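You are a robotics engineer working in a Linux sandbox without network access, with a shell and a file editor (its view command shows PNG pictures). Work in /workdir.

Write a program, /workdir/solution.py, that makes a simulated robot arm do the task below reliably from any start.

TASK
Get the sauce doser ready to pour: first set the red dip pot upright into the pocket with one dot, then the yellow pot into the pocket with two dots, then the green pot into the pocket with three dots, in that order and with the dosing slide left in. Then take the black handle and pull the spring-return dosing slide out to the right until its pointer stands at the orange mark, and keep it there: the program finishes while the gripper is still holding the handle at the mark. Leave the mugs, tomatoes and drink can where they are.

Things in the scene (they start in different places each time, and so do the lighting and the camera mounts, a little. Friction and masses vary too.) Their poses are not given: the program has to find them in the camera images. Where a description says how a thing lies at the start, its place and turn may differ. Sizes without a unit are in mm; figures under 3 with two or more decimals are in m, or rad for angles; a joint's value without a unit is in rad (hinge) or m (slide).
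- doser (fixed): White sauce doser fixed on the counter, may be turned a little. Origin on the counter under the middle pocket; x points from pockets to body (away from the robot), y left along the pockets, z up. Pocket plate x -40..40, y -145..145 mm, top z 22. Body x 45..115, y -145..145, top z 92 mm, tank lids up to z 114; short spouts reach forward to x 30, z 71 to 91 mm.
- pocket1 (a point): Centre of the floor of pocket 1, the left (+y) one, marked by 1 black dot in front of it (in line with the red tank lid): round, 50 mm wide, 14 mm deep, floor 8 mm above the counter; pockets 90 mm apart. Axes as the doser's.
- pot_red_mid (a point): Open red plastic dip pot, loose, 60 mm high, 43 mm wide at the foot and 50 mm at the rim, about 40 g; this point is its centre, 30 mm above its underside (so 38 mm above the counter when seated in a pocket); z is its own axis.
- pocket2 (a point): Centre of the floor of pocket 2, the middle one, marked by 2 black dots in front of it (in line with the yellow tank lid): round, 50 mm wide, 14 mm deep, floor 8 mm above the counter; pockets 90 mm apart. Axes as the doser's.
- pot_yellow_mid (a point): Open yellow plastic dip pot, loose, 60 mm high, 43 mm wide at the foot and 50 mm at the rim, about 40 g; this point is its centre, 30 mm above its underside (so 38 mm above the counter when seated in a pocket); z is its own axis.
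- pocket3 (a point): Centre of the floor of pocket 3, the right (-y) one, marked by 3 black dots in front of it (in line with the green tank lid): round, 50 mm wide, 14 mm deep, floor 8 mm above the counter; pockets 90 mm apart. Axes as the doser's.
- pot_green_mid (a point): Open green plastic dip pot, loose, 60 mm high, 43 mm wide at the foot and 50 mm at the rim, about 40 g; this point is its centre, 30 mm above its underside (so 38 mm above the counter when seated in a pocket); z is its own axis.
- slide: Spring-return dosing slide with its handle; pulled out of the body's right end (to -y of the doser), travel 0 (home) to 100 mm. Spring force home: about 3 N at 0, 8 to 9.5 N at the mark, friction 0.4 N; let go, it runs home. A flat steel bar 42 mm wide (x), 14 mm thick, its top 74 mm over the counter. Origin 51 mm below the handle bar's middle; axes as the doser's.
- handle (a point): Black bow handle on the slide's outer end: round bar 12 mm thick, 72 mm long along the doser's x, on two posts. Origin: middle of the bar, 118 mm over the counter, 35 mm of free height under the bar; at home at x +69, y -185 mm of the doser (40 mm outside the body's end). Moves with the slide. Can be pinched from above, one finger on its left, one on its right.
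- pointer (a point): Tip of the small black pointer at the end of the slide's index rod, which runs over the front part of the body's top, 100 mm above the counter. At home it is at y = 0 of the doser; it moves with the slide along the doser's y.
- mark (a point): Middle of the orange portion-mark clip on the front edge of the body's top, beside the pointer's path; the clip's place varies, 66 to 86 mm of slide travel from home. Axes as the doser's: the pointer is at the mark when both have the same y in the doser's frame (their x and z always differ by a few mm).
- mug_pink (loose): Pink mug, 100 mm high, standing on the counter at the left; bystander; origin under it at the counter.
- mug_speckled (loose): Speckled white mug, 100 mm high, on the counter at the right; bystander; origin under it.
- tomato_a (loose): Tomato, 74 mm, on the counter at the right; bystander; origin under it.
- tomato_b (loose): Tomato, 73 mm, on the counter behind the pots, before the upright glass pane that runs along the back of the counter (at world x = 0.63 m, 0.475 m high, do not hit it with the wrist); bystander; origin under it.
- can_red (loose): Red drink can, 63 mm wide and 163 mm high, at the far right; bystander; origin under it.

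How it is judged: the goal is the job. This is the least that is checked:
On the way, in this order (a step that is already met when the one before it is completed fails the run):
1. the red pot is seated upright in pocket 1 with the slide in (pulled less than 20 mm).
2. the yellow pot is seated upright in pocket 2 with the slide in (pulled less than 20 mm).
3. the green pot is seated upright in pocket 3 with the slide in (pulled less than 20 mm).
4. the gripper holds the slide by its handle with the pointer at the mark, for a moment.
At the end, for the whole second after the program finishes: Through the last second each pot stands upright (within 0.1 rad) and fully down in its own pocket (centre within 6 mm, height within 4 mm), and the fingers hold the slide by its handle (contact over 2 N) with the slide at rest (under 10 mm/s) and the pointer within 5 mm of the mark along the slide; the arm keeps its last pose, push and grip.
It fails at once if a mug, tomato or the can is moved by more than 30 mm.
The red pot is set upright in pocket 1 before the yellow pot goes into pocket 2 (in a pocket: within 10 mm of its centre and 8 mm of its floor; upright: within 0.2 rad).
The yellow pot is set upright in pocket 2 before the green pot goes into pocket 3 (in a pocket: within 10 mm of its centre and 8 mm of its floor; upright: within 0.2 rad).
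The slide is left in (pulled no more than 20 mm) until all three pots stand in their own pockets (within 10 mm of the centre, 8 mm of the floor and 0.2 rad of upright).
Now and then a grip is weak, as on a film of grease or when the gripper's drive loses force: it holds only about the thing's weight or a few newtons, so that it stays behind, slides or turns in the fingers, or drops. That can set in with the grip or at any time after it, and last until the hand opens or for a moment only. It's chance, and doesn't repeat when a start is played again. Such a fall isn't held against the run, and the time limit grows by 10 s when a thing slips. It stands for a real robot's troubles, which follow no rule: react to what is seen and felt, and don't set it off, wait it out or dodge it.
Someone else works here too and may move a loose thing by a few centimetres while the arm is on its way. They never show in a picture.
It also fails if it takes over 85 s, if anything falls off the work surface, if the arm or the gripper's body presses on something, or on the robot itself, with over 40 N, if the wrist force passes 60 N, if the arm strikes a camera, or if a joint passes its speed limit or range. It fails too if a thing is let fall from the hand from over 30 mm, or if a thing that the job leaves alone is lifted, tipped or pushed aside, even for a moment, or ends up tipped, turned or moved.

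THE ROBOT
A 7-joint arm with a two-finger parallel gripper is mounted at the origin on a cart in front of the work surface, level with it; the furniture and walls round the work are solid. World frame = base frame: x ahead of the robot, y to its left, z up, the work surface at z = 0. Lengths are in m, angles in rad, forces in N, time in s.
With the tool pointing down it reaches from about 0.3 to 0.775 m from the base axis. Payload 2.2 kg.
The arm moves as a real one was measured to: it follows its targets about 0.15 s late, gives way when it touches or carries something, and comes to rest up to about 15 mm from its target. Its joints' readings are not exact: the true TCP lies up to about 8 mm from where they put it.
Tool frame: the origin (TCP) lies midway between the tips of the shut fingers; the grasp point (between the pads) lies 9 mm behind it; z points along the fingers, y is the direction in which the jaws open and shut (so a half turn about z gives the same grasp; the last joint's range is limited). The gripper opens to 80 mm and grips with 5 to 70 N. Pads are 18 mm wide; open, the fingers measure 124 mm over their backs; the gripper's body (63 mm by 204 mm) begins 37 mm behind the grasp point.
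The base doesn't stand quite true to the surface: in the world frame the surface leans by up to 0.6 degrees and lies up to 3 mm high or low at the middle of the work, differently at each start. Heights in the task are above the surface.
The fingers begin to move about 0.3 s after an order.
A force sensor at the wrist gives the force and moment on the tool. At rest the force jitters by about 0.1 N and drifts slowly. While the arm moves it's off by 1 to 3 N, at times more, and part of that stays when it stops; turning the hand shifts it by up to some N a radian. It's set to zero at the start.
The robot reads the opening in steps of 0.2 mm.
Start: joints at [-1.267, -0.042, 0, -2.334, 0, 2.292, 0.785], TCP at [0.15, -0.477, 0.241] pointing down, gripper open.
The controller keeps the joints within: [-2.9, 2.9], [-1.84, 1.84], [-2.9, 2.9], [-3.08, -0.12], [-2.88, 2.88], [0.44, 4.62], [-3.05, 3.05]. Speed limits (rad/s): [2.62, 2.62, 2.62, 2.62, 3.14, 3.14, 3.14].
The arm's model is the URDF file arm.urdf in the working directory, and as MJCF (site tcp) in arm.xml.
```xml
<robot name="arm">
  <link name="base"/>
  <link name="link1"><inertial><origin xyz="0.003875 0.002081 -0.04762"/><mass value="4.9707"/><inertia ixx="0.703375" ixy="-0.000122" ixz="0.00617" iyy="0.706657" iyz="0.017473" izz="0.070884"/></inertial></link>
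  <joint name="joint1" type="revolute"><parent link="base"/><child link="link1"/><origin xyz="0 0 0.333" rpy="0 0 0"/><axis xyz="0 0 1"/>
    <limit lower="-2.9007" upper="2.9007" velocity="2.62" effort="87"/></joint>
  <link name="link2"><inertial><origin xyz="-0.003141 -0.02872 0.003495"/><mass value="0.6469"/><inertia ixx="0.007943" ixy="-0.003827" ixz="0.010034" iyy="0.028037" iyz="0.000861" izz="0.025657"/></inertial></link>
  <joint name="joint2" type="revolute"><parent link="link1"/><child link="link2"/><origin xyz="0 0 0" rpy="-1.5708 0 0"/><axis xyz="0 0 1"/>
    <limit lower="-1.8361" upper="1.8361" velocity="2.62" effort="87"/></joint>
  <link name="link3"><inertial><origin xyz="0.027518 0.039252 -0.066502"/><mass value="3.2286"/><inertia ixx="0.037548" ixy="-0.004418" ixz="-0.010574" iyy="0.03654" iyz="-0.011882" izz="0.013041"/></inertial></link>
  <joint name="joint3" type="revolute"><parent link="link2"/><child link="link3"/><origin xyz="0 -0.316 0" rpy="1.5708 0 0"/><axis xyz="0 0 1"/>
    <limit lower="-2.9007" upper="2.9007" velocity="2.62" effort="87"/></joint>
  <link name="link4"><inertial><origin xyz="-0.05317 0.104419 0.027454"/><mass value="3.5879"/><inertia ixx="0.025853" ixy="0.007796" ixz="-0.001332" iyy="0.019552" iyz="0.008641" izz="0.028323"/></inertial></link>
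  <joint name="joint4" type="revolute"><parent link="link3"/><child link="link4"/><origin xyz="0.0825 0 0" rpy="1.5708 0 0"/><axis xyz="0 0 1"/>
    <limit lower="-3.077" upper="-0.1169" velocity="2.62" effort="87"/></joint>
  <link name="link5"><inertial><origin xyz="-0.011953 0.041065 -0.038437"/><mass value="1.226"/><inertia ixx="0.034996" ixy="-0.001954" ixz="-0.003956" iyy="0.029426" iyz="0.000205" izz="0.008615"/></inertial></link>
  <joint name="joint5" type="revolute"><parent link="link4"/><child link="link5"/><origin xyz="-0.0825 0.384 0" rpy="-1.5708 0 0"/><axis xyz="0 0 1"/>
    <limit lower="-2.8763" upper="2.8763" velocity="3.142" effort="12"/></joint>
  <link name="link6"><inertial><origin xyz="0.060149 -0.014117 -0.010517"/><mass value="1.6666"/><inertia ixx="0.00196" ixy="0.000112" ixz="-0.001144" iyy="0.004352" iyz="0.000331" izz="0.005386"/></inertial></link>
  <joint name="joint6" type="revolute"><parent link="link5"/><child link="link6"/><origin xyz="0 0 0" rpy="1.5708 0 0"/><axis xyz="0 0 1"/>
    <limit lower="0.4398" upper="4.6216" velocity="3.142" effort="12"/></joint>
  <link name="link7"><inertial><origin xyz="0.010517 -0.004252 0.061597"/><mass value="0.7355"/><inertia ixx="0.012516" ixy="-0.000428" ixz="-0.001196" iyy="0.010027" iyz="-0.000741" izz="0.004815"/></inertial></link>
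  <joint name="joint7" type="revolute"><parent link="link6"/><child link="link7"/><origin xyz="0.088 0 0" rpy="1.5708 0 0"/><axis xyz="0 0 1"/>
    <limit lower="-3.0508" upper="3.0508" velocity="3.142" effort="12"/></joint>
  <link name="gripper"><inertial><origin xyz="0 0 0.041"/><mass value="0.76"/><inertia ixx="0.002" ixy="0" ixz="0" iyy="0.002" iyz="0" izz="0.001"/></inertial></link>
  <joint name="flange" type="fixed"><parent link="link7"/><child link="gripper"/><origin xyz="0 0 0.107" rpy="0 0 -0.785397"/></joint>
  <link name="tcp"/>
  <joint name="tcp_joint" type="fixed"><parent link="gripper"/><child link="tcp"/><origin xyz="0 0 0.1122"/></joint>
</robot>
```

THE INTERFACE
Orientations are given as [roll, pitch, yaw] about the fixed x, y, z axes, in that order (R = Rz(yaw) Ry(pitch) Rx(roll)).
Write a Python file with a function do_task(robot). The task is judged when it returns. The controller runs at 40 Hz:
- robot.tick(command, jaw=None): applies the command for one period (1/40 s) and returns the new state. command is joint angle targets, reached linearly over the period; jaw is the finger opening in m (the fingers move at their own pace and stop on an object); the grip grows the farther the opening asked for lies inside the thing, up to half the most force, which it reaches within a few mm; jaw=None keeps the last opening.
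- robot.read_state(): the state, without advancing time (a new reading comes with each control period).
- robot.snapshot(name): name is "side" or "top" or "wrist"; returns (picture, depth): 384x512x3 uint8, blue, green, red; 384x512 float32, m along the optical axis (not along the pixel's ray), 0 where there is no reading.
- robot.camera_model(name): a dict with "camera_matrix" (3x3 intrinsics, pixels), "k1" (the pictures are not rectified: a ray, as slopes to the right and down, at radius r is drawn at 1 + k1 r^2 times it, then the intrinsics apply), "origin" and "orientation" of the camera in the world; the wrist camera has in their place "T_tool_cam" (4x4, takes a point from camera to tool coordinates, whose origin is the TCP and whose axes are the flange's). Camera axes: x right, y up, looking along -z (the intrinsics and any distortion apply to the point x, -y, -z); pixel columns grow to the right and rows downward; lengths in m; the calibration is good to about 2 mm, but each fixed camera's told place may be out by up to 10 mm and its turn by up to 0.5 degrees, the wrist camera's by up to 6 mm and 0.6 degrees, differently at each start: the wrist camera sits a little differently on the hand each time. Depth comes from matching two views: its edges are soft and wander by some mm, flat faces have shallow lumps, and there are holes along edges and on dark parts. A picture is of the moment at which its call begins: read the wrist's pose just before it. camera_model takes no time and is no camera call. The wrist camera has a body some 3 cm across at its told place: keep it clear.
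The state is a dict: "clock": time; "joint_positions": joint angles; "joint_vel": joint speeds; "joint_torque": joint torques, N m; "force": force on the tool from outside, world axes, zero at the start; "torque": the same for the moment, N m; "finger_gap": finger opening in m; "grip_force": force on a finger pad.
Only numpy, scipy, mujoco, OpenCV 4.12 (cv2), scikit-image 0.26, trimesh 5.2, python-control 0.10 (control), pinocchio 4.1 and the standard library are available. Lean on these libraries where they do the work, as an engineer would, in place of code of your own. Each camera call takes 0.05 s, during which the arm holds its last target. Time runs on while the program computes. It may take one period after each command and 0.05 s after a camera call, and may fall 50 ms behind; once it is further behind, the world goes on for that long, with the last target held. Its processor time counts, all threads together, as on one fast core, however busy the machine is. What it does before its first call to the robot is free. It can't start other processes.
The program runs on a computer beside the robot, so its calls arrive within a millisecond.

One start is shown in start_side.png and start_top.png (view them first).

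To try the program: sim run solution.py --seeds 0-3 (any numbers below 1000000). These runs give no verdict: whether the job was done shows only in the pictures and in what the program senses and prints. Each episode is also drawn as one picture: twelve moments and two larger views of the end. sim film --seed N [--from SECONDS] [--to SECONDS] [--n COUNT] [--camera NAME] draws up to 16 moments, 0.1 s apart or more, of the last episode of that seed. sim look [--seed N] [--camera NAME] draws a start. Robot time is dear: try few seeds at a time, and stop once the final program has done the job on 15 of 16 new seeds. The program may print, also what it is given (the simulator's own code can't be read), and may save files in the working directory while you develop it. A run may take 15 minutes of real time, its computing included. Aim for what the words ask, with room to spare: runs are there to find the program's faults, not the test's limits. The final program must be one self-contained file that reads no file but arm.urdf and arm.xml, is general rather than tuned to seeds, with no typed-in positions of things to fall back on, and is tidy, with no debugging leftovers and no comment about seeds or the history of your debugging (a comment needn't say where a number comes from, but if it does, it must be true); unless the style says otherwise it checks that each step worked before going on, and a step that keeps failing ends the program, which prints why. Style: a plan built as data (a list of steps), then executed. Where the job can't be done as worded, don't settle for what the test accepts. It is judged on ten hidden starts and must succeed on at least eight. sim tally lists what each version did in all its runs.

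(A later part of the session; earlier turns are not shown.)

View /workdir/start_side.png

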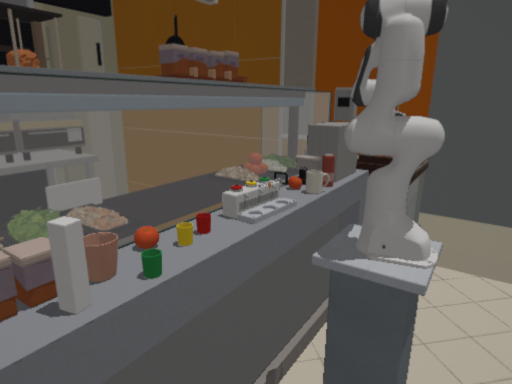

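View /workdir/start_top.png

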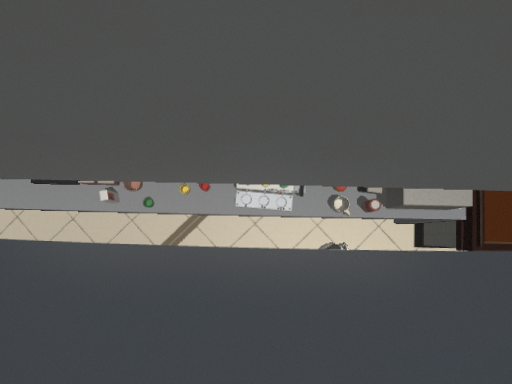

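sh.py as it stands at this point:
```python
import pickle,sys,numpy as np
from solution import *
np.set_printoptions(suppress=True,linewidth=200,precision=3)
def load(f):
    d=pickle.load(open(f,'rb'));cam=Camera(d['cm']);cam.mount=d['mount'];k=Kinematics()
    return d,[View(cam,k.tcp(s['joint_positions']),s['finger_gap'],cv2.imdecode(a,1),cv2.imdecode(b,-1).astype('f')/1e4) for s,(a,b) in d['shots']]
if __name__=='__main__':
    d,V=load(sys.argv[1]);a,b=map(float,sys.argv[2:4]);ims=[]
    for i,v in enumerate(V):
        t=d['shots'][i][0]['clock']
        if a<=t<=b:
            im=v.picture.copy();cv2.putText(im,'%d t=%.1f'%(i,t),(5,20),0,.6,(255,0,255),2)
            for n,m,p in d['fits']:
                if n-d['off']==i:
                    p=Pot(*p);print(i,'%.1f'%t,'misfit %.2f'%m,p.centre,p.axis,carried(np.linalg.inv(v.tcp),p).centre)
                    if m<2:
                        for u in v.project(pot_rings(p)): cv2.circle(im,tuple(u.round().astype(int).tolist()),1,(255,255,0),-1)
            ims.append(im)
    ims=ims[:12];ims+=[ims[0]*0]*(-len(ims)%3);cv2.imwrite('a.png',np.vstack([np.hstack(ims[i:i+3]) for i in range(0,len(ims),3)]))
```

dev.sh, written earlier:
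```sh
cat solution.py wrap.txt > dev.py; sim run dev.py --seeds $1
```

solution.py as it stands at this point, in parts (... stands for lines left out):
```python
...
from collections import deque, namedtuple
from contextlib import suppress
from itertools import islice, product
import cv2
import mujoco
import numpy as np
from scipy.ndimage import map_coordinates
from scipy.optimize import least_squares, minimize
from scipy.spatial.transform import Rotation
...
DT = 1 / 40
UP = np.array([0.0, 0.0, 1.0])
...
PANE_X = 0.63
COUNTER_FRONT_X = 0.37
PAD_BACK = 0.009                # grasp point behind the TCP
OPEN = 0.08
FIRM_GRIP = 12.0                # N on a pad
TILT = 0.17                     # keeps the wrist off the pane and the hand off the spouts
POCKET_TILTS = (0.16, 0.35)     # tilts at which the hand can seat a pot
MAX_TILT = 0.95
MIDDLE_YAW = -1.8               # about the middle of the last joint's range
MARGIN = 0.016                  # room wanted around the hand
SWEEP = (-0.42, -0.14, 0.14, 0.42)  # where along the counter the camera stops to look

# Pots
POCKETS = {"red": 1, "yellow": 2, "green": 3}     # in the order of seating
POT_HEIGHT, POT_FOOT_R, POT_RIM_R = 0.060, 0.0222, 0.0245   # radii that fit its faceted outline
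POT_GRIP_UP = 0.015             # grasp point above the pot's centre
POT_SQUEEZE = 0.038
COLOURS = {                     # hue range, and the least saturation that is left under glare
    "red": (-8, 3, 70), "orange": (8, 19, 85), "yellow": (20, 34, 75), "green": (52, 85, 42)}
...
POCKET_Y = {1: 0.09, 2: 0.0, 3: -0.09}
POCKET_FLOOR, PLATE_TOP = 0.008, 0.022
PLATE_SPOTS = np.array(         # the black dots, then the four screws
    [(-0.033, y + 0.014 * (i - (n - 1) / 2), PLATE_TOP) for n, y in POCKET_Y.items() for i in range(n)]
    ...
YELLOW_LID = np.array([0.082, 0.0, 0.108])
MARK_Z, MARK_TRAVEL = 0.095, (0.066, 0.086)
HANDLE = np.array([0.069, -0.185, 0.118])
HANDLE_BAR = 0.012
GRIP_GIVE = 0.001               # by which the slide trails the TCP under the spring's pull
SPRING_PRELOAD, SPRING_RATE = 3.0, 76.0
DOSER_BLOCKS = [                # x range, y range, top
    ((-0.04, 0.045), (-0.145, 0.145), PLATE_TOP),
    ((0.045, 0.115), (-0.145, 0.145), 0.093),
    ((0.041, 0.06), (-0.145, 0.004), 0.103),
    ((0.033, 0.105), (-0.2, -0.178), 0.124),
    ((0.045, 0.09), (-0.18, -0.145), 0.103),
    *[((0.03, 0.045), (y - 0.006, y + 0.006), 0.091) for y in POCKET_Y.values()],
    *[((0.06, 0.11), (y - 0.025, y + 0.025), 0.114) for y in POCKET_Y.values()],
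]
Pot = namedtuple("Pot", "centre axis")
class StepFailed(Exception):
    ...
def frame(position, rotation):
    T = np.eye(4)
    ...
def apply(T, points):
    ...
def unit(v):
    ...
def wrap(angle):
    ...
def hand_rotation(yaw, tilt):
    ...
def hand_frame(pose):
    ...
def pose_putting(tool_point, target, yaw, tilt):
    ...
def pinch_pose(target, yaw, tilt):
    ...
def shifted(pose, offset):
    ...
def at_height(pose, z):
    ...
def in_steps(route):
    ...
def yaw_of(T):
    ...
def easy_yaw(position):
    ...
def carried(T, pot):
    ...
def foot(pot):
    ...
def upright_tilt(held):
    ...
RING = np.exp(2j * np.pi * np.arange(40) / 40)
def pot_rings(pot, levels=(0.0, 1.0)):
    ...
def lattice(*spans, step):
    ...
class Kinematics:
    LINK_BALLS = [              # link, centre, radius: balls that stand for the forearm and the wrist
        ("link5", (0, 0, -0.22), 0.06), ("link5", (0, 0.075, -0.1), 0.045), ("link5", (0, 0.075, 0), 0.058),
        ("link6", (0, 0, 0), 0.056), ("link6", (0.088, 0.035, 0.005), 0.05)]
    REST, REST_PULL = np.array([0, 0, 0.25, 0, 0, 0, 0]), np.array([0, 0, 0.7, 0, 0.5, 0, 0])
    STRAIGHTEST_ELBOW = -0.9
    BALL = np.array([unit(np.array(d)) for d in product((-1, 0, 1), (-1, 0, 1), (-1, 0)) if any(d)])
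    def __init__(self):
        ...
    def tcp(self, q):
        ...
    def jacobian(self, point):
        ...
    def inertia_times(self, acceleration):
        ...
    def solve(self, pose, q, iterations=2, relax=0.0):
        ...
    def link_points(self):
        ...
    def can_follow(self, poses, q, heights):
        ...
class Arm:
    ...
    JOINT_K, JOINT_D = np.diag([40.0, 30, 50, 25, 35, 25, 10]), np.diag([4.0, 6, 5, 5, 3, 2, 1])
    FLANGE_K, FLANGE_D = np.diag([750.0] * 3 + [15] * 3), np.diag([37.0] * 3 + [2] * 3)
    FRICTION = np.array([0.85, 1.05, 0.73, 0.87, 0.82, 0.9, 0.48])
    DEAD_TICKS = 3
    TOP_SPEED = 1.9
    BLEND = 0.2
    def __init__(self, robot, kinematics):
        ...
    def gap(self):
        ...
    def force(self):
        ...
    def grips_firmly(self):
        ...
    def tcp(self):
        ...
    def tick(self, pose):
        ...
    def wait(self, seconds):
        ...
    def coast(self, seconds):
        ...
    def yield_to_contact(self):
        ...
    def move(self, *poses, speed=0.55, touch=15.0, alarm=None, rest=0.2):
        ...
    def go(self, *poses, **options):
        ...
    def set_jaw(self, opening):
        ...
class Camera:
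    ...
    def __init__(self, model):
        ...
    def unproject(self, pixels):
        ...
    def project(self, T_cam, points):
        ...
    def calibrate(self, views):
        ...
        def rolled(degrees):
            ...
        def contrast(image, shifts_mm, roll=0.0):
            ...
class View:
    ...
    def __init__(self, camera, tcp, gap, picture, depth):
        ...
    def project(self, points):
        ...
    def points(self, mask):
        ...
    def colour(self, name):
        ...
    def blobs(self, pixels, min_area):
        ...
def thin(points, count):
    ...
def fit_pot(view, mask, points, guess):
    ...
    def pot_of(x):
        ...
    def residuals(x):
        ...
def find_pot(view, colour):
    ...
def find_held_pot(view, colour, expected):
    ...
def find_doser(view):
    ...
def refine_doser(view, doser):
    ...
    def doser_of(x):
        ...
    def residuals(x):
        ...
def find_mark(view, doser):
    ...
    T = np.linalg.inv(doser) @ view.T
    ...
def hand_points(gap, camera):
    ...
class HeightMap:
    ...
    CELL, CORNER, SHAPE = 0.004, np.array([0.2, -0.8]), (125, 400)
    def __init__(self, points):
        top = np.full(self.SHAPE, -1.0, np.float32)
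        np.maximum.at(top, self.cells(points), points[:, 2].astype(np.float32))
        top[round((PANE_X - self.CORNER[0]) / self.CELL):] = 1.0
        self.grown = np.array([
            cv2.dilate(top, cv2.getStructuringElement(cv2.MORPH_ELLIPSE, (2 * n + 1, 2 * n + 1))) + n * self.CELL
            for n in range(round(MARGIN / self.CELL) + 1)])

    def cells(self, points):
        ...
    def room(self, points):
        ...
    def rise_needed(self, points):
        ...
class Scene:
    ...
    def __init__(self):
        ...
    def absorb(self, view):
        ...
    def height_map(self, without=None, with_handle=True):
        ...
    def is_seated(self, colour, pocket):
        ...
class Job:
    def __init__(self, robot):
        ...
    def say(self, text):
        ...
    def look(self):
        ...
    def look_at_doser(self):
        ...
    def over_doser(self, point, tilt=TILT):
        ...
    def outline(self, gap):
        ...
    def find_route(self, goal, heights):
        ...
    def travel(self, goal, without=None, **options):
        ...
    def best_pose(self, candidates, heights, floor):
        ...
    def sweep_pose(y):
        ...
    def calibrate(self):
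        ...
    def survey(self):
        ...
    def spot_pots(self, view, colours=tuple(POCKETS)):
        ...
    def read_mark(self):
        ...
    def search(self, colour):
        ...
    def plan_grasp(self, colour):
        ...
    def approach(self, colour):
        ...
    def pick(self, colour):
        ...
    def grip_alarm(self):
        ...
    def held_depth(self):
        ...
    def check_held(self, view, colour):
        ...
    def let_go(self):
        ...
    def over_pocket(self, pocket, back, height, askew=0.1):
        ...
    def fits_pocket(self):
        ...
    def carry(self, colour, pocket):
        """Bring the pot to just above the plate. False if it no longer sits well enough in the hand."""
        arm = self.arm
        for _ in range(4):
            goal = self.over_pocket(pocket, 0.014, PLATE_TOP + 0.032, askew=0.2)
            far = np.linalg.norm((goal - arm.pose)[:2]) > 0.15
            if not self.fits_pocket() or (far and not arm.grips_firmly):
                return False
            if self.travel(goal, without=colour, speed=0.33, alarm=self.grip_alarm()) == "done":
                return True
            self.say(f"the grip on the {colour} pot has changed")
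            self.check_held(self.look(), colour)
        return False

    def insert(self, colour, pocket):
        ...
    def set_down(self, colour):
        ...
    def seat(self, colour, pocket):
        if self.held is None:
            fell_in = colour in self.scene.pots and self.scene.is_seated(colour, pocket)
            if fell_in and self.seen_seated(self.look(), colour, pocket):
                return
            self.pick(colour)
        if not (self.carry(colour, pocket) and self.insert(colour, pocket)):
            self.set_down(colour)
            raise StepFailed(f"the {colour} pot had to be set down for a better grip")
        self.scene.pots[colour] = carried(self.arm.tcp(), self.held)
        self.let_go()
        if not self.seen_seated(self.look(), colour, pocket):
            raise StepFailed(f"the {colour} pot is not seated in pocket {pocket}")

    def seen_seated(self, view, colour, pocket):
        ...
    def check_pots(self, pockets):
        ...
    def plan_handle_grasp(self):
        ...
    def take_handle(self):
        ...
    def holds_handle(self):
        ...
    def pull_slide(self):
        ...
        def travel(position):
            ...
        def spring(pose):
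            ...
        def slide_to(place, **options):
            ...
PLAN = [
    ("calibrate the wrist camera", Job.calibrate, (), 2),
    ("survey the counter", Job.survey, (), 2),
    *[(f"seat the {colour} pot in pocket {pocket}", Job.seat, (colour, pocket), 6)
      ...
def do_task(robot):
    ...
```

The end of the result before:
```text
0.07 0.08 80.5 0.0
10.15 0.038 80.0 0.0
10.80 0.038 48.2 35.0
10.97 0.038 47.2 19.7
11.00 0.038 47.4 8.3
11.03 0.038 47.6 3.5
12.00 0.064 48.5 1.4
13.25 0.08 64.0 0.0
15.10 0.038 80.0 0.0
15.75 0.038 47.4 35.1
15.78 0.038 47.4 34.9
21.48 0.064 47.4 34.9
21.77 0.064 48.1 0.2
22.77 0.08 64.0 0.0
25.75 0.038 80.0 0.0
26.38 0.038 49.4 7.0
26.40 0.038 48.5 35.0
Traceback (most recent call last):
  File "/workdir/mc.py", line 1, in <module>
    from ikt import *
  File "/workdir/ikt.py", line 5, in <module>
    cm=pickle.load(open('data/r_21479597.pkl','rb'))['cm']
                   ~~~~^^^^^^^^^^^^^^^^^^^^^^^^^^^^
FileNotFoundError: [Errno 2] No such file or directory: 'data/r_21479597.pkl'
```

```bash
cd /workdir; sed -i 's/r_21479597/r_26567155/' ikt.py; OMP_NUM_THREADS=1 timeout 600 python3 -u mc.py
```

```text
[0.563 0.098 0.036] 0.089 0.096 [2.001 0.21  4.333 0.518] 14 s [-0.6   0.95] 16 0.05s [-0.5   0.17] 16 0.05s
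[0.541 0.405 0.032] 0.396 0.080 [1.732 0.186 5.592 0.562] 8 s [0.6  0.17] 8 0.05s
[0.554 0.102 0.032] 0.094 0.100 [2.009 0.21  4.554 0.518] 14 s [-0.6  0.8] 16 0.05s [-0.5   0.17] 16 0.04s
[0.55  0.078 0.032] 0.070 0.076 [1.998 0.21  4.283 0.518] 14 s [-0.7  0.8] 16 0.05s [-0.5   0.17] 16 0.04s
[0.53  0.419 0.032] 0.412 0.074 [1.732 0.185 4.913 0.553] 9 s [0.7  0.17] 16 0.05s
[0.564 0.404 0.032] 0.394 0.069 [1.958 0.185 7.273 0.517] 15 s [0.3  0.48] 0 0.05s [0.7  0.17] 16 0.05s
[0.532 0.411 0.032] 0.404 0.081 [1.732 0.186 5.316 0.553] 8 s [0.6  0.17] 12 0.04s
[0.532 0.087 0.032] 0.081 0.086 [1.896 0.099 4.081 0.527] 7 s [-0.7   0.33] 12 0.05s
[0.574 0.078 0.032] 0.068 0.076 [2.001 0.21  4.421 0.518] 14 s [-0.6   0.95] 0 0.05s [-0.5   0.17] 16 0.05s
[0.574 0.124 0.032] 0.114 0.119 [1.732 0.197 4.081 0.586] 7 s [0.   0.17] 8 0.05s
[0.565 0.13  0.032] 0.121 0.113 [1.732 0.197 4.081 0.577] 7 s [0.   0.17] 16 0.05s
[0.537 0.083 0.032] 0.076 0.082 [1.996 0.21  4.081 0.518] 13 s [-0.7   0.65] 16 0.05s [-0.5   0.17] 16 0.05s
[0.565 0.108 0.032] 0.099 0.105 [1.999 0.21  4.897 0.517] 14 s [-0.5  0.8] 12 0.06s [-0.4   0.17] 16 0.05s
[0.534 0.11  0.032] 0.103 0.108 [1.88  0.098 4.081 0.528] 7 s [-0.7   0.33] 16 0.05s
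[0.553 0.403 0.032] 0.394 0.075 [1.879 0.098 6.928 0.543] 8 s [0.6  0.33] 4 0.05s
[0.554 0.117 0.032] 0.109 0.115 [2.012 0.21  5.276 0.517] 14 s [-0.4  0.8] 16 0.05s [-0.4   0.17] 16 0.05s
[0.539 0.431 0.032] 0.423 0.060 [1.956 0.097 7.057 0.534] 9 s [0.7  0.33] 12 0.05s
[0.535 0.429 0.032] 0.421 0.064 [1.951 0.097 6.756 0.53 ] 9 s [0.7  0.33] 12 0.05s
[0.538 0.11  0.032] 0.104 0.109 [1.882 0.097 4.081 0.528] 7 s [-0.6   0.33] 12 0.06s
[0.523 0.129 0.032] 0.123 0.121 [1.732 0.198 4.081 0.535] 7 s [-0.1   0.17] 16 0.05s
[0.582 0.408 0.032] 0.396 0.061 FAIL there is no room for the hand
[0.539 0.094 0.032] 0.087 0.093 [1.892 0.098 4.081 0.533] 7 s [-0.7   0.33] 12 0.05s
[0.549 0.141 0.034] 0.101 0.094 [1.978 0.21  4.081 0.525] 13 s [-0.7   0.65] 12 0.05s [-0.8   0.17] 16 0.05s
[0.528 0.101 0.032] 0.061 0.054 [1.955 0.21  4.081 0.514] 13 s [-1.    0.65] 16 0.06s [-1.2   0.17] 16 0.05s
[0.524 0.125 0.032] 0.085 0.078 [1.948 0.21  4.081 0.53 ] 7 s [-0.9   0.33] 16 0.05s
[0.56  0.163 0.032] 0.122 0.116 [1.732 0.21  4.081 0.575] 7 s [-0.3   0.17] 12 0.05s
[0.534 0.112 0.032] 0.072 0.066 [1.948 0.21  4.081 0.514] 13 s [-0.9   0.65] 16 0.05s [-1.2   0.17] 16 0.05s
[0.538 0.421 0.032] 0.381 0.057 [1.958 0.133 8.708 0.538] 9 s [0.8  0.33] 4 0.05s
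[0.568 0.107 0.032] 0.067 0.062 FAIL there is no room for the hand
[0.572 0.424 0.032] 0.384 0.062 FAIL there is no room for the hand
[0.533 0.16  0.032] 0.120 0.113 [1.749 0.21  4.179 0.555] 7 s [-0.7   0.17] 12 0.05s
[0.574 0.416 0.032] 0.375 0.054 FAIL there is no room for the hand
[0.565 0.425 0.032] 0.385 0.060 FAIL there is no room for the hand
[0.566 0.148 0.032] 0.107 0.102 [1.732 0.21  4.081 0.578] 7 s [0.   0.17] 0 0.05s
[0.583 0.127 0.032] 0.086 0.085 [1.964 0.115 4.706 0.51 ] 15 s [-0.5   0.95] 0 0.07s [-1.1   0.17] 16 0.05s
[0.526 0.144 0.032] 0.105 0.098 [1.762 0.21  4.081 0.551] 7 s [-0.8   0.17] 12 0.05s
[0.555 0.121 0.032] 0.081 0.075 [1.911 0.21  4.081 0.507] 13 s [-0.8  0.8] 4 0.05s [-1.1   0.17] 16 0.05s
[0.577 0.139 0.032] 0.099 0.095 [1.732 0.21  4.081 0.589] 7 s [0.2  0.17] 0 0.05s
[0.557 0.109 0.032] 0.069 0.063 [1.916 0.21  4.081 0.507] 13 s [-0.8   0.95] 4 0.06s [-1.2   0.17] 16 0.05s
[0.576 0.149 0.032] 0.109 0.105 [1.732 0.21  4.081 0.588] 7 s [-0.1   0.17] 4 0.05s
[0.52  0.123 0.032] 0.083 0.076 [1.943 0.21  4.081 0.526] 7 s [-0.9   0.33] 16 0.05s
[0.521 0.124 0.032] 0.085 0.077 [1.967 0.21  4.081 0.527] 7 s [-0.9   0.33] 16 0.05s
[0.577 0.111 0.032] 0.071 0.068 FAIL there is no room for the hand
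[0.567 0.109 0.032] 0.069 0.064 FAIL there is no room for the hand
[0.559 0.443 0.034] 0.362 0.065 [2.014 0.2   8.601 0.522] 16 s [0.6  0.65] 8 0.05s [0.8  0.17] 16 0.05s
[0.523 0.422 0.032] 0.343 0.092 [1.732 0.2   4.837 0.54 ] 8 s [0.4  0.17] 16 0.05s
[0.581 0.456 0.032] 0.374 0.054 FAIL there is no room for the hand
[0.532 0.42  0.032] 0.341 0.091 [1.732 0.199 4.843 0.549] 8 s [0.4  0.17] 12 0.05s
[0.543 0.146 0.032] 0.067 0.075 [1.989 0.21  4.081 0.504] 13 s [-0.9  0.8] 8 0.05s [-0.9   0.17] 16 0.05s
[0.526 0.425 0.032] 0.347 0.088 [1.732 0.199 5.126 0.545] 8 s [0.5  0.17] 16 0.05s
[0.552 0.143 0.032] 0.063 0.072 [1.952 0.21  4.282 0.504] 14 s [-0.9   0.95] 4 0.05s [-0.9   0.17] 16 0.05s
[0.548 0.442 0.032] 0.362 0.066 FAIL there is no way for the arm to get there [0.6  0.33] 8 0.05s
[0.58  0.155 0.032] 0.073 0.089 [1.732 0.21  4.081 0.593] 7 s [0.2  0.17] 0 0.05s
[0.568 0.424 0.032] 0.342 0.084 [2.04  0.21  5.517 0.525] 14 s [0.6  0.65] 4 0.05s [0.7  0.17] 16 0.05s
[0.578 0.172 0.032] 0.091 0.084 FAIL there is no way for the arm to get there [0.3  0.33] 4 0.05s
[0.573 0.202 0.032] 0.120 0.054 [1.732 0.21  4.081 0.586] 7 s [-0.1   0.17] 8 0.05s
[0.565 0.148 0.032] 0.068 0.079 [1.732 0.21  4.081 0.58 ] 7 s [0.4  0.17] 0 0.05s
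[0.52  0.146 0.032] 0.068 0.075 FAIL there is no way for the arm to get there [-1.    0.33] 16 0.05s
[0.533 0.178 0.032] 0.100 0.078 [1.838 0.21  4.081 0.554] 7 s [0.7  0.17] 8 0.05s
[0.56  0.426 0.032] 0.346 0.081 FAIL there is no way for the arm to get there [0.4  0.33] 0 0.05s
[0.558 0.416 0.032] 0.336 0.090 FAIL there is no way for the arm to get there [0.5  0.33] 4 0.05s
[0.551 0.183 0.032] 0.104 0.071 [1.732 0.21  4.081 0.568] 7 s [0.5  0.17] 8 0.05s
[0.572 0.451 0.032] 0.369 0.058 [1.951 0.21  7.821 0.574] 17 s [0.6 0.8] 4 0.06s [0.8  0.17] 16 0.05s
[0.548 0.413 0.032] 0.333 0.087 [1.732 0.199 5.101 0.567] 8 s [0.5  0.17] 8 0.05s
[0.535 0.432 0.032] 0.353 0.078 [1.732 0.198 5.505 0.556] 8 s [0.6  0.17] 12 0.05s
[0.561 0.419 0.032] 0.338 0.089 FAIL there is no way for the arm to get there [0.5  0.33] 0 0.05s
```

```bash
cd /workdir; python3 - <<'E'
s=open('solution.py').read()
def sub(a,b):
    global s
    assert a in s,a
    s=s.replace(a,b)
sub('''            if not self.fits_pocket() or (far and not arm.grips_firmly):
                return False
            if self.travel(goal, without=colour, speed=0.33, alarm=self.grip_alarm()) == "done":''','''            route = self.fits_pocket() and self.find_route(goal, self.scene.height_map(without=colour))
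            if not route or (far and not arm.grips_firmly):
                return False
            if arm.go(*route, speed=0.33, alarm=self.grip_alarm()) == "done":''')
sub("False if it no longer sits well enough in the hand.","False if the way it is held does not allow that.")
sub('had to be set down for a better grip','has been set down to be taken afresh')
open('solution.py','w').write(s)
E
OMP_NUM_THREADS=1 timeout 600 python3 -u mc.py | grep FAIL;  (sh dev.sh 103 & sh -c 'sleep 2; sim run dev.py --seeds 105' & sh -c 'sleep 3; sim run dev.py --seeds 107'; wait) | grep -v -e drawn -e "camera mount" -e printed -e "  seat "
```

```text
[0.582 0.408 0.032] 0.396 0.061 FAIL there is no room for the hand
[0.568 0.107 0.032] 0.067 0.062 FAIL there is no room for the hand
[0.572 0.424 0.032] 0.384 0.062 FAIL there is no room for the hand
[0.574 0.416 0.032] 0.375 0.054 FAIL there is no room for the hand
[0.565 0.425 0.032] 0.385 0.060 FAIL there is no room for the hand
[0.577 0.111 0.032] 0.071 0.068 FAIL there is no room for the hand
[0.567 0.109 0.032] 0.069 0.064 FAIL there is no room for the hand
[0.581 0.456 0.032] 0.374 0.054 FAIL there is no room for the hand
seed 107: ran (57.35 s, 0.7 s of it while the program computed)
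  peaks (forces smoothed over 0.04 s; joint_speed as a share of its limit): {'wrist_N': 10.38, 'joint_speed': 0.77}
    [  3.8 s] calibrate the wrist camera: done
    [  7.6 s] survey the counter: done
    [ 15.9 s] seat the red pot in pocket 1: done
    [ 24.6 s] seat the yellow pot in pocket 2: the yellow pot has been set down to be taken afresh
    [ 35.8 s] seat the yellow pot in pocket 2: done
    [ 47.4 s] seat the green pot in pocket 3: done
    [ 48.4 s] check the three pots: done
    [ 49.3 s] the mark is at 83.3 mm of travel
    [ 49.3 s] read the mark: done
    [ 55.7 s] holding the slide +0.4 mm from the mark against 9.9 N
    [ 55.7 s] pull the slide to the mark and hold it: done
    data/r_26794566.pkl
seed 103: ran (56.02 s, 0.82 s of it while the program computed)
  peaks (forces smoothed over 0.04 s; joint_speed as a share of its limit): {'wrist_N': 10.41, 'joint_speed': 0.77}; upsets: ['pot_red was moved 18 mm at 8.1 s']
    [  3.8 s] calibrate the wrist camera: done
    [  7.6 s] survey the counter: done
    [ 17.9 s] seat the red pot in pocket 1: done
    [ 28.7 s] seat the yellow pot in pocket 2: done
    [ 37.1 s] seat the green pot in pocket 3: the green pot has been set down to be taken afresh
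    [ 46.7 s] seat the green pot in pocket 3: done
    [ 47.7 s] check the three pots: done
    [ 48.7 s] the mark is at 83.1 mm of travel
    [ 48.7 s] read the mark: done
    [ 54.3 s] holding the slide +0.7 mm from the mark against 9.5 N
    [ 54.3 s] pull the slide to the mark and hold it: done
    data/r_26794470.pkl
seed 105: ran (54.64 s, 0.62 s of it while the program computed)
  peaks (forces smoothed over 0.04 s; joint_speed as a share of its limit): {'wrist_N': 10.2, 'joint_speed': 0.68}; upsets: ['pot_red was moved 29 mm at 8.5 s']
    [  3.8 s] calibrate the wrist camera: done
    [  7.6 s] survey the counter: done
    [ 15.3 s] seat the red pot in pocket 1: the red pot has been set down to be taken afresh
    [ 23.4 s] seat the red pot in pocket 1: done
    [ 33.3 s] seat the yellow pot in pocket 2: done
    [ 45.1 s] seat the green pot in pocket 3: done
    [ 46.1 s] check the three pots: done
    [ 47.0 s] the mark is at 81.0 mm of travel
    [ 47.0 s] read the mark: done
    [ 53.0 s] holding the slide +0.4 mm from the mark against 10.3 N
    [ 53.0 s] pull the slide to the mark and hold it: done
    data/r_26796880.pkl
1 run
1 run
1 run
```

```bash
cd /workdir; sim film --seed 107 --from 17 --to 30 --n 16 --camera side; python3 - <<'E'
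import pickle,numpy as np,glob
for f in ['data/r_26794566.pkl','data/r_26794470.pkl','data/r_26796880.pkl']:
    d=pickle.load(open(f,'rb'));F=np.array([l[2]['force'] for l in d['log']]);t=np.array([l[2]['clock'] for l in d['log']]);n=np.linalg.norm(F,axis=1);o=[];last=-9
    for i in np.where(n>4.3)[0]:
        if t[i]-last>.5:o.append('%.1fs %s'%(t[i],F[i].round(0)))
        last=t[i]
    print(f,o)
E
ls -t pics | head -3
```

```text
picture: /workdir/pics/part_0_107.png
data/r_26794566.pkl ['2.2s [-3.  3.  2.]', '14.5s [-2.  0. 10.]', '18.2s [-0. -0. -4.]', '23.1s [-4.  0.  8.]', '34.3s [-4.  1. 14.]', '46.0s [-7.  3. 21.]', '47.8s [-1. -1. -5.]', '53.2s [-0.  5. -1.]']
data/r_26794470.pkl ['6.8s [-1. -4.  1.]', '11.7s [-1. -0. -4.]', '16.4s [-1. -0.  5.]', '18.5s [ 2. -4.  2.]', '27.3s [-3.  1.  8.]', '29.2s [-2. -4.  0.]', '30.0s [ 1. -5.  2.]', '35.6s [-2.  0.  6.]', '37.3s [-0.  4.  0.]', '45.3s [-2.  1.  5.]', '51.9s [-1.  4. -1.]']
data/r_26796880.pkl ['4.2s [-1. -5.  1.]', '5.5s [-1. -5.  1.]', '6.6s [ 0. -4.  0.]', '8.7s [-1. -4. -1.]', '13.8s [-6.  1. 16.]', '22.0s [-8. -1. 25.]', '28.0s [4. 0. 2.]', '31.9s [-2. -1.  9.]', '38.3s [-1. -2. -4.]', '43.7s [-5.  0. 12.]', '50.8s [-0.  4. -0.]']
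part_0_107.png
film_68_105.png
film_67_103.png
```

View /workdir/pics/part_0_107.png

```bash
cd /workdir; python3 sh.py data/r_26794566.pkl 17 30 >/dev/null
```

View /workdir/a.png

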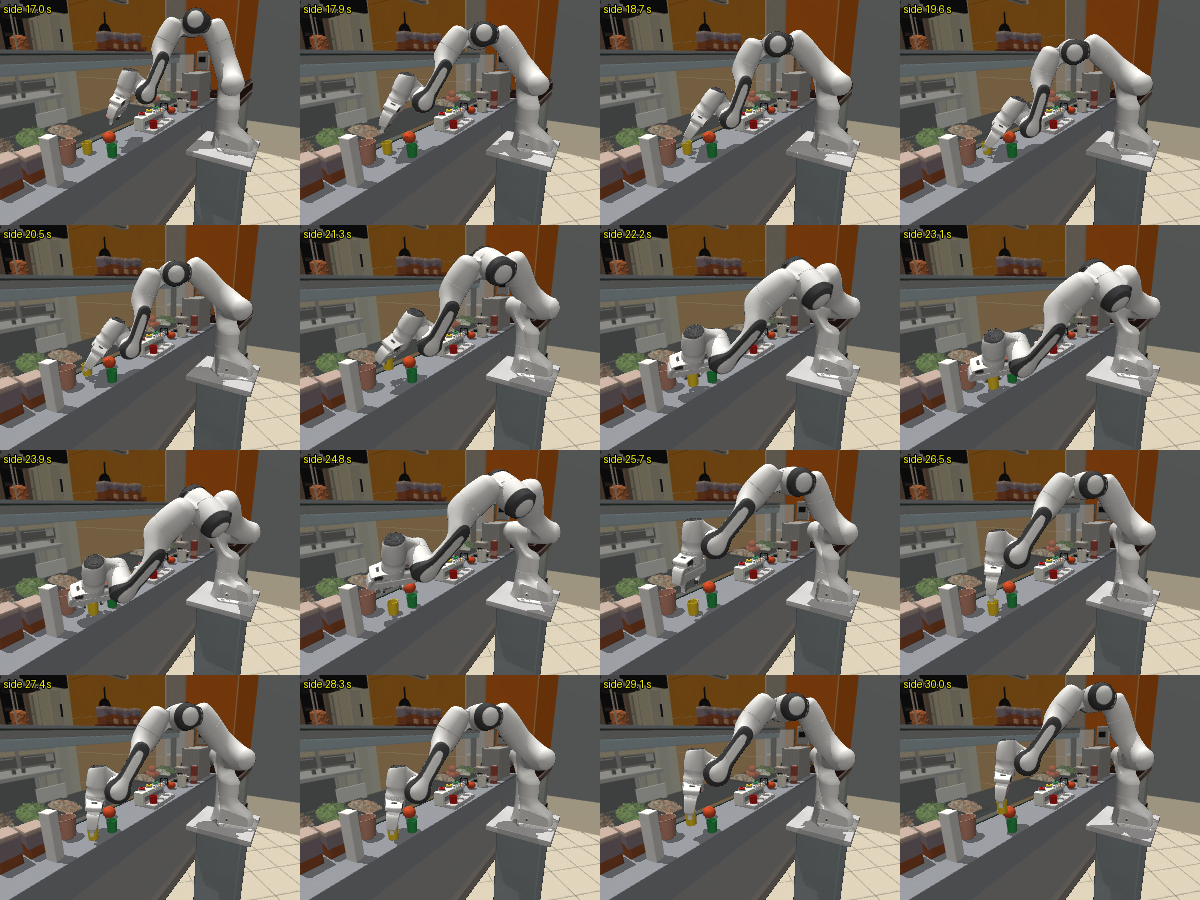

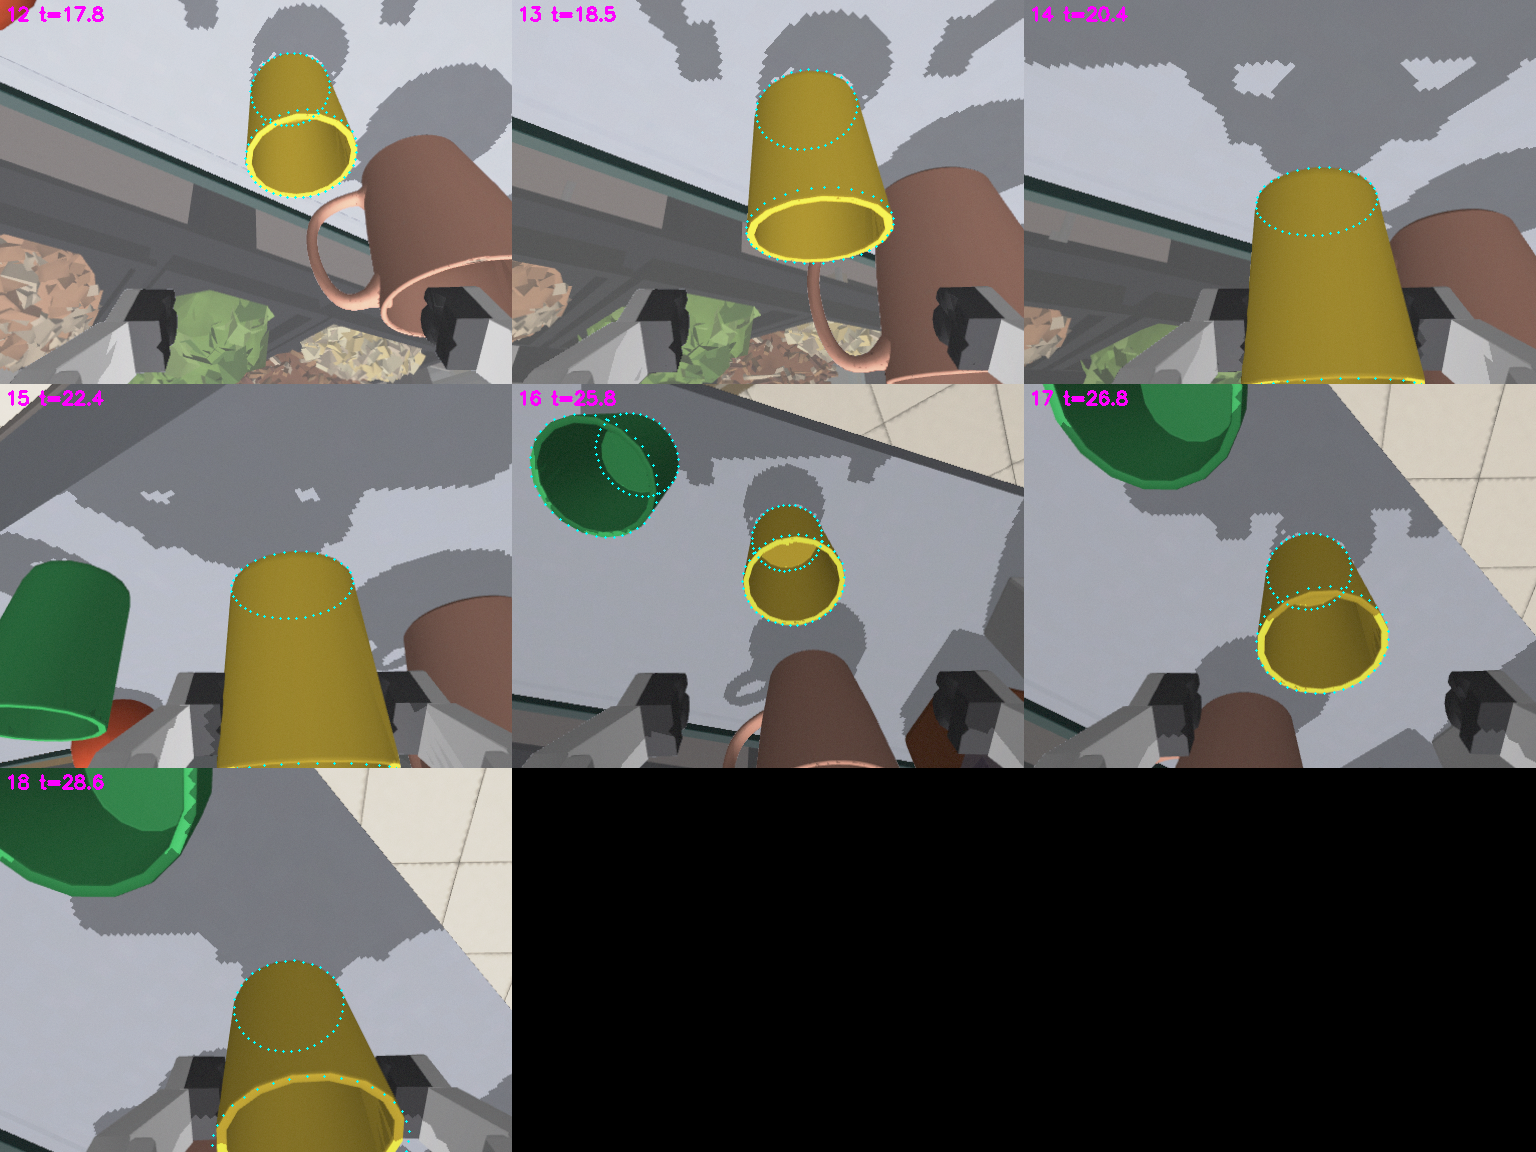

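```bash
cd /workdir; python3 - <<'E'
s=open('solution.py').read()
def sub(a,b):
    global s
    assert a in s,a
    s=s.replace(a,b)
sub("        top[round((PANE_X - self.CORNER[0]) / self.CELL):] = 1.0\n","""        xs, ys = (corner + self.CELL * (np.arange(n) + 0.5) for corner, n in zip(self.CORNER, self.SHAPE))
        top[np.ix_(xs > COUNTER_FRONT_X, np.abs(ys) > SEEN_Y)] = 0.25
        top[xs > PANE_X] = 1.0
""")
sub("stops to look\n","stops to look\nSEEN_Y = 0.645                  # the counter beyond is out of sight, and counts as occupied\n")
open('solution.py','w').write(s)
E
sed -i 's/range(45)/range(0)/' ikt.py; OMP_NUM_THREADS=1 timeout 300 python3 ikt.py | cut -c1-60; timeout 3000 sim run solution.py --seeds 200-207 | grep -v -e ": done" -e "camera mount" -e printed
```

```text
0.46 -0.21 0.12 [1.86 0.09 5.17 0.59] [ 0.55 -0.39  0.11  0.
0.44 -0.21 0.05 [1.88 0.1  5.17 0.59] [ 0.52 -0.39  0.11  0.
0.49 -0.21 0.1 [1.84 0.1  5.17 0.6 ] [ 0.57 -0.39  0.11  0.1
0.48 -0.2 -0.12 [1.73 0.15 5.17 0.59] [ 0.53 -0.39  0.11 -0.
0.44 0.04 0.12 [1.92 0.18 5.17 0.59] [ 0.53 -0.14  0.11  0.1
0.44 -0.1 0.12 [1.92 0.13 5.17 0.59] [ 0.53 -0.28  0.11  0.1
0.43 -0.15 0.14 [1.95 0.07 5.17 0.59] [ 0.53 -0.32  0.11  0.
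0.43 -0.22 0.14 [1.9  0.05 5.17 0.59] [ 0.53 -0.39  0.11  0.
0.43 -0.05 0.14 [1.87 0.13 5.17 0.59] [ 0.53 -0.22  0.11  0.
0.47 -0.22 0.14 [1.86 0.07 5.28 0.59] [ 0.56 -0.39  0.11  0.
seed 200: ran (48.13 s, 0.71 s of it while the program computed)
  peaks (forces smoothed over 0.04 s; joint_speed as a share of its limit): {'wrist_N': 10.54, 'joint_speed': 0.58}
    [ 40.7 s] the mark is at 74.6 mm of travel
    [ 46.8 s] holding the slide +0.1 mm from the mark against 9.7 N
seed 201: ran (54.33 s, 0.42 s of it while the program computed)
  peaks (forces smoothed over 0.04 s; joint_speed as a share of its limit): {'wrist_N': 10.71, 'joint_speed': 0.75}
    [ 25.1 s] seat the yellow pot in pocket 2: the yellow pot has been set down to be taken afresh
    [ 47.5 s] the mark is at 75.1 mm of travel
    [ 53.0 s] holding the slide +0.3 mm from the mark against 9.2 N
seed 202: ran (48.99 s, 0.32 s of it while the program computed)
  peaks (forces smoothed over 0.04 s; joint_speed as a share of its limit): {'wrist_N': 10.12, 'joint_speed': 0.6}
    [ 42.1 s] the mark is at 76.3 mm of travel
    [ 47.7 s] holding the slide +0.7 mm from the mark against 10.0 N
seed 203: ran (52.18 s, 0.41 s of it while the program computed)
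  peaks (forces smoothed over 0.04 s; joint_speed as a share of its limit): {'wrist_N': 10.93, 'joint_speed': 0.58}; upsets: ['pot_red was moved 23 mm at 8.3 s']
    [ 44.8 s] the mark is at 68.2 mm of travel
    [ 50.9 s] holding the slide +0.2 mm from the mark against 8.3 N
seed 204: ran (58.77 s, 0.49 s of it while the program computed)
  peaks (forces smoothed over 0.04 s; joint_speed as a share of its limit): {'wrist_N': 9.99, 'joint_speed': 0.69}
    [ 15.1 s] seat the red pot in pocket 1: the red pot has been set down to be taken afresh
    [ 21.7 s] seat the red pot in pocket 1: the grip on the red pot is poor
    [ 51.8 s] the mark is at 81.7 mm of travel
    [ 57.5 s] holding the slide +0.1 mm from the mark against 9.6 N
seed 205: ran (54.01 s, 0.33 s of it while the program computed)
  peaks (forces smoothed over 0.04 s; joint_speed as a share of its limit): {'wrist_N': 10.59, 'joint_speed': 0.65}; upsets: ['pot_red was moved 21 mm at 8.3 s']
    [ 23.8 s] seat the yellow pot in pocket 2: the grip on the yellow pot is poor
    [ 47.1 s] the mark is at 82.6 mm of travel
    [ 52.7 s] holding the slide +0.4 mm from the mark against 9.8 N
seed 206: ran (50.08 s, 0.38 s of it while the program computed)
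  peaks (forces smoothed over 0.04 s; joint_speed as a share of its limit): {'wrist_N': 10.8, 'joint_speed': 0.58}; upsets: ['pot_red was moved 22 mm at 8.6 s']
    [ 43.1 s] the mark is at 83.3 mm of travel
    [ 48.8 s] holding the slide +0.5 mm from the mark against 9.6 N
seed 207: ran (48.65 s, 0.55 s of it while the program computed)
  peaks (forces smoothed over 0.04 s; joint_speed as a share of its limit): {'wrist_N': 9.47, 'joint_speed': 0.64}; upsets: ['pot_red was moved 16 mm at 8.1 s']
    [ 41.1 s] the mark is at 75.3 mm of travel
    [ 47.4 s] holding the slide +0.6 mm from the mark against 8.9 N
seed 200 drawn, picture: /workdir/pics/film_77_200.png
seed 201 drawn, picture: /workdir/pics/film_77_201.png
seed 202 drawn, picture: /workdir/pics/film_77_202.png
seed 203 drawn, picture: /workdir/pics/film_77_203.png
seed 204 drawn, picture: /workdir/pics/film_77_204.png
seed 205 drawn, picture: /workdir/pics/film_77_205.png
seed 206 drawn, picture: /workdir/pics/film_77_206.png
seed 207 drawn, picture: /workdir/pics/film_77_207.png
8 run
```

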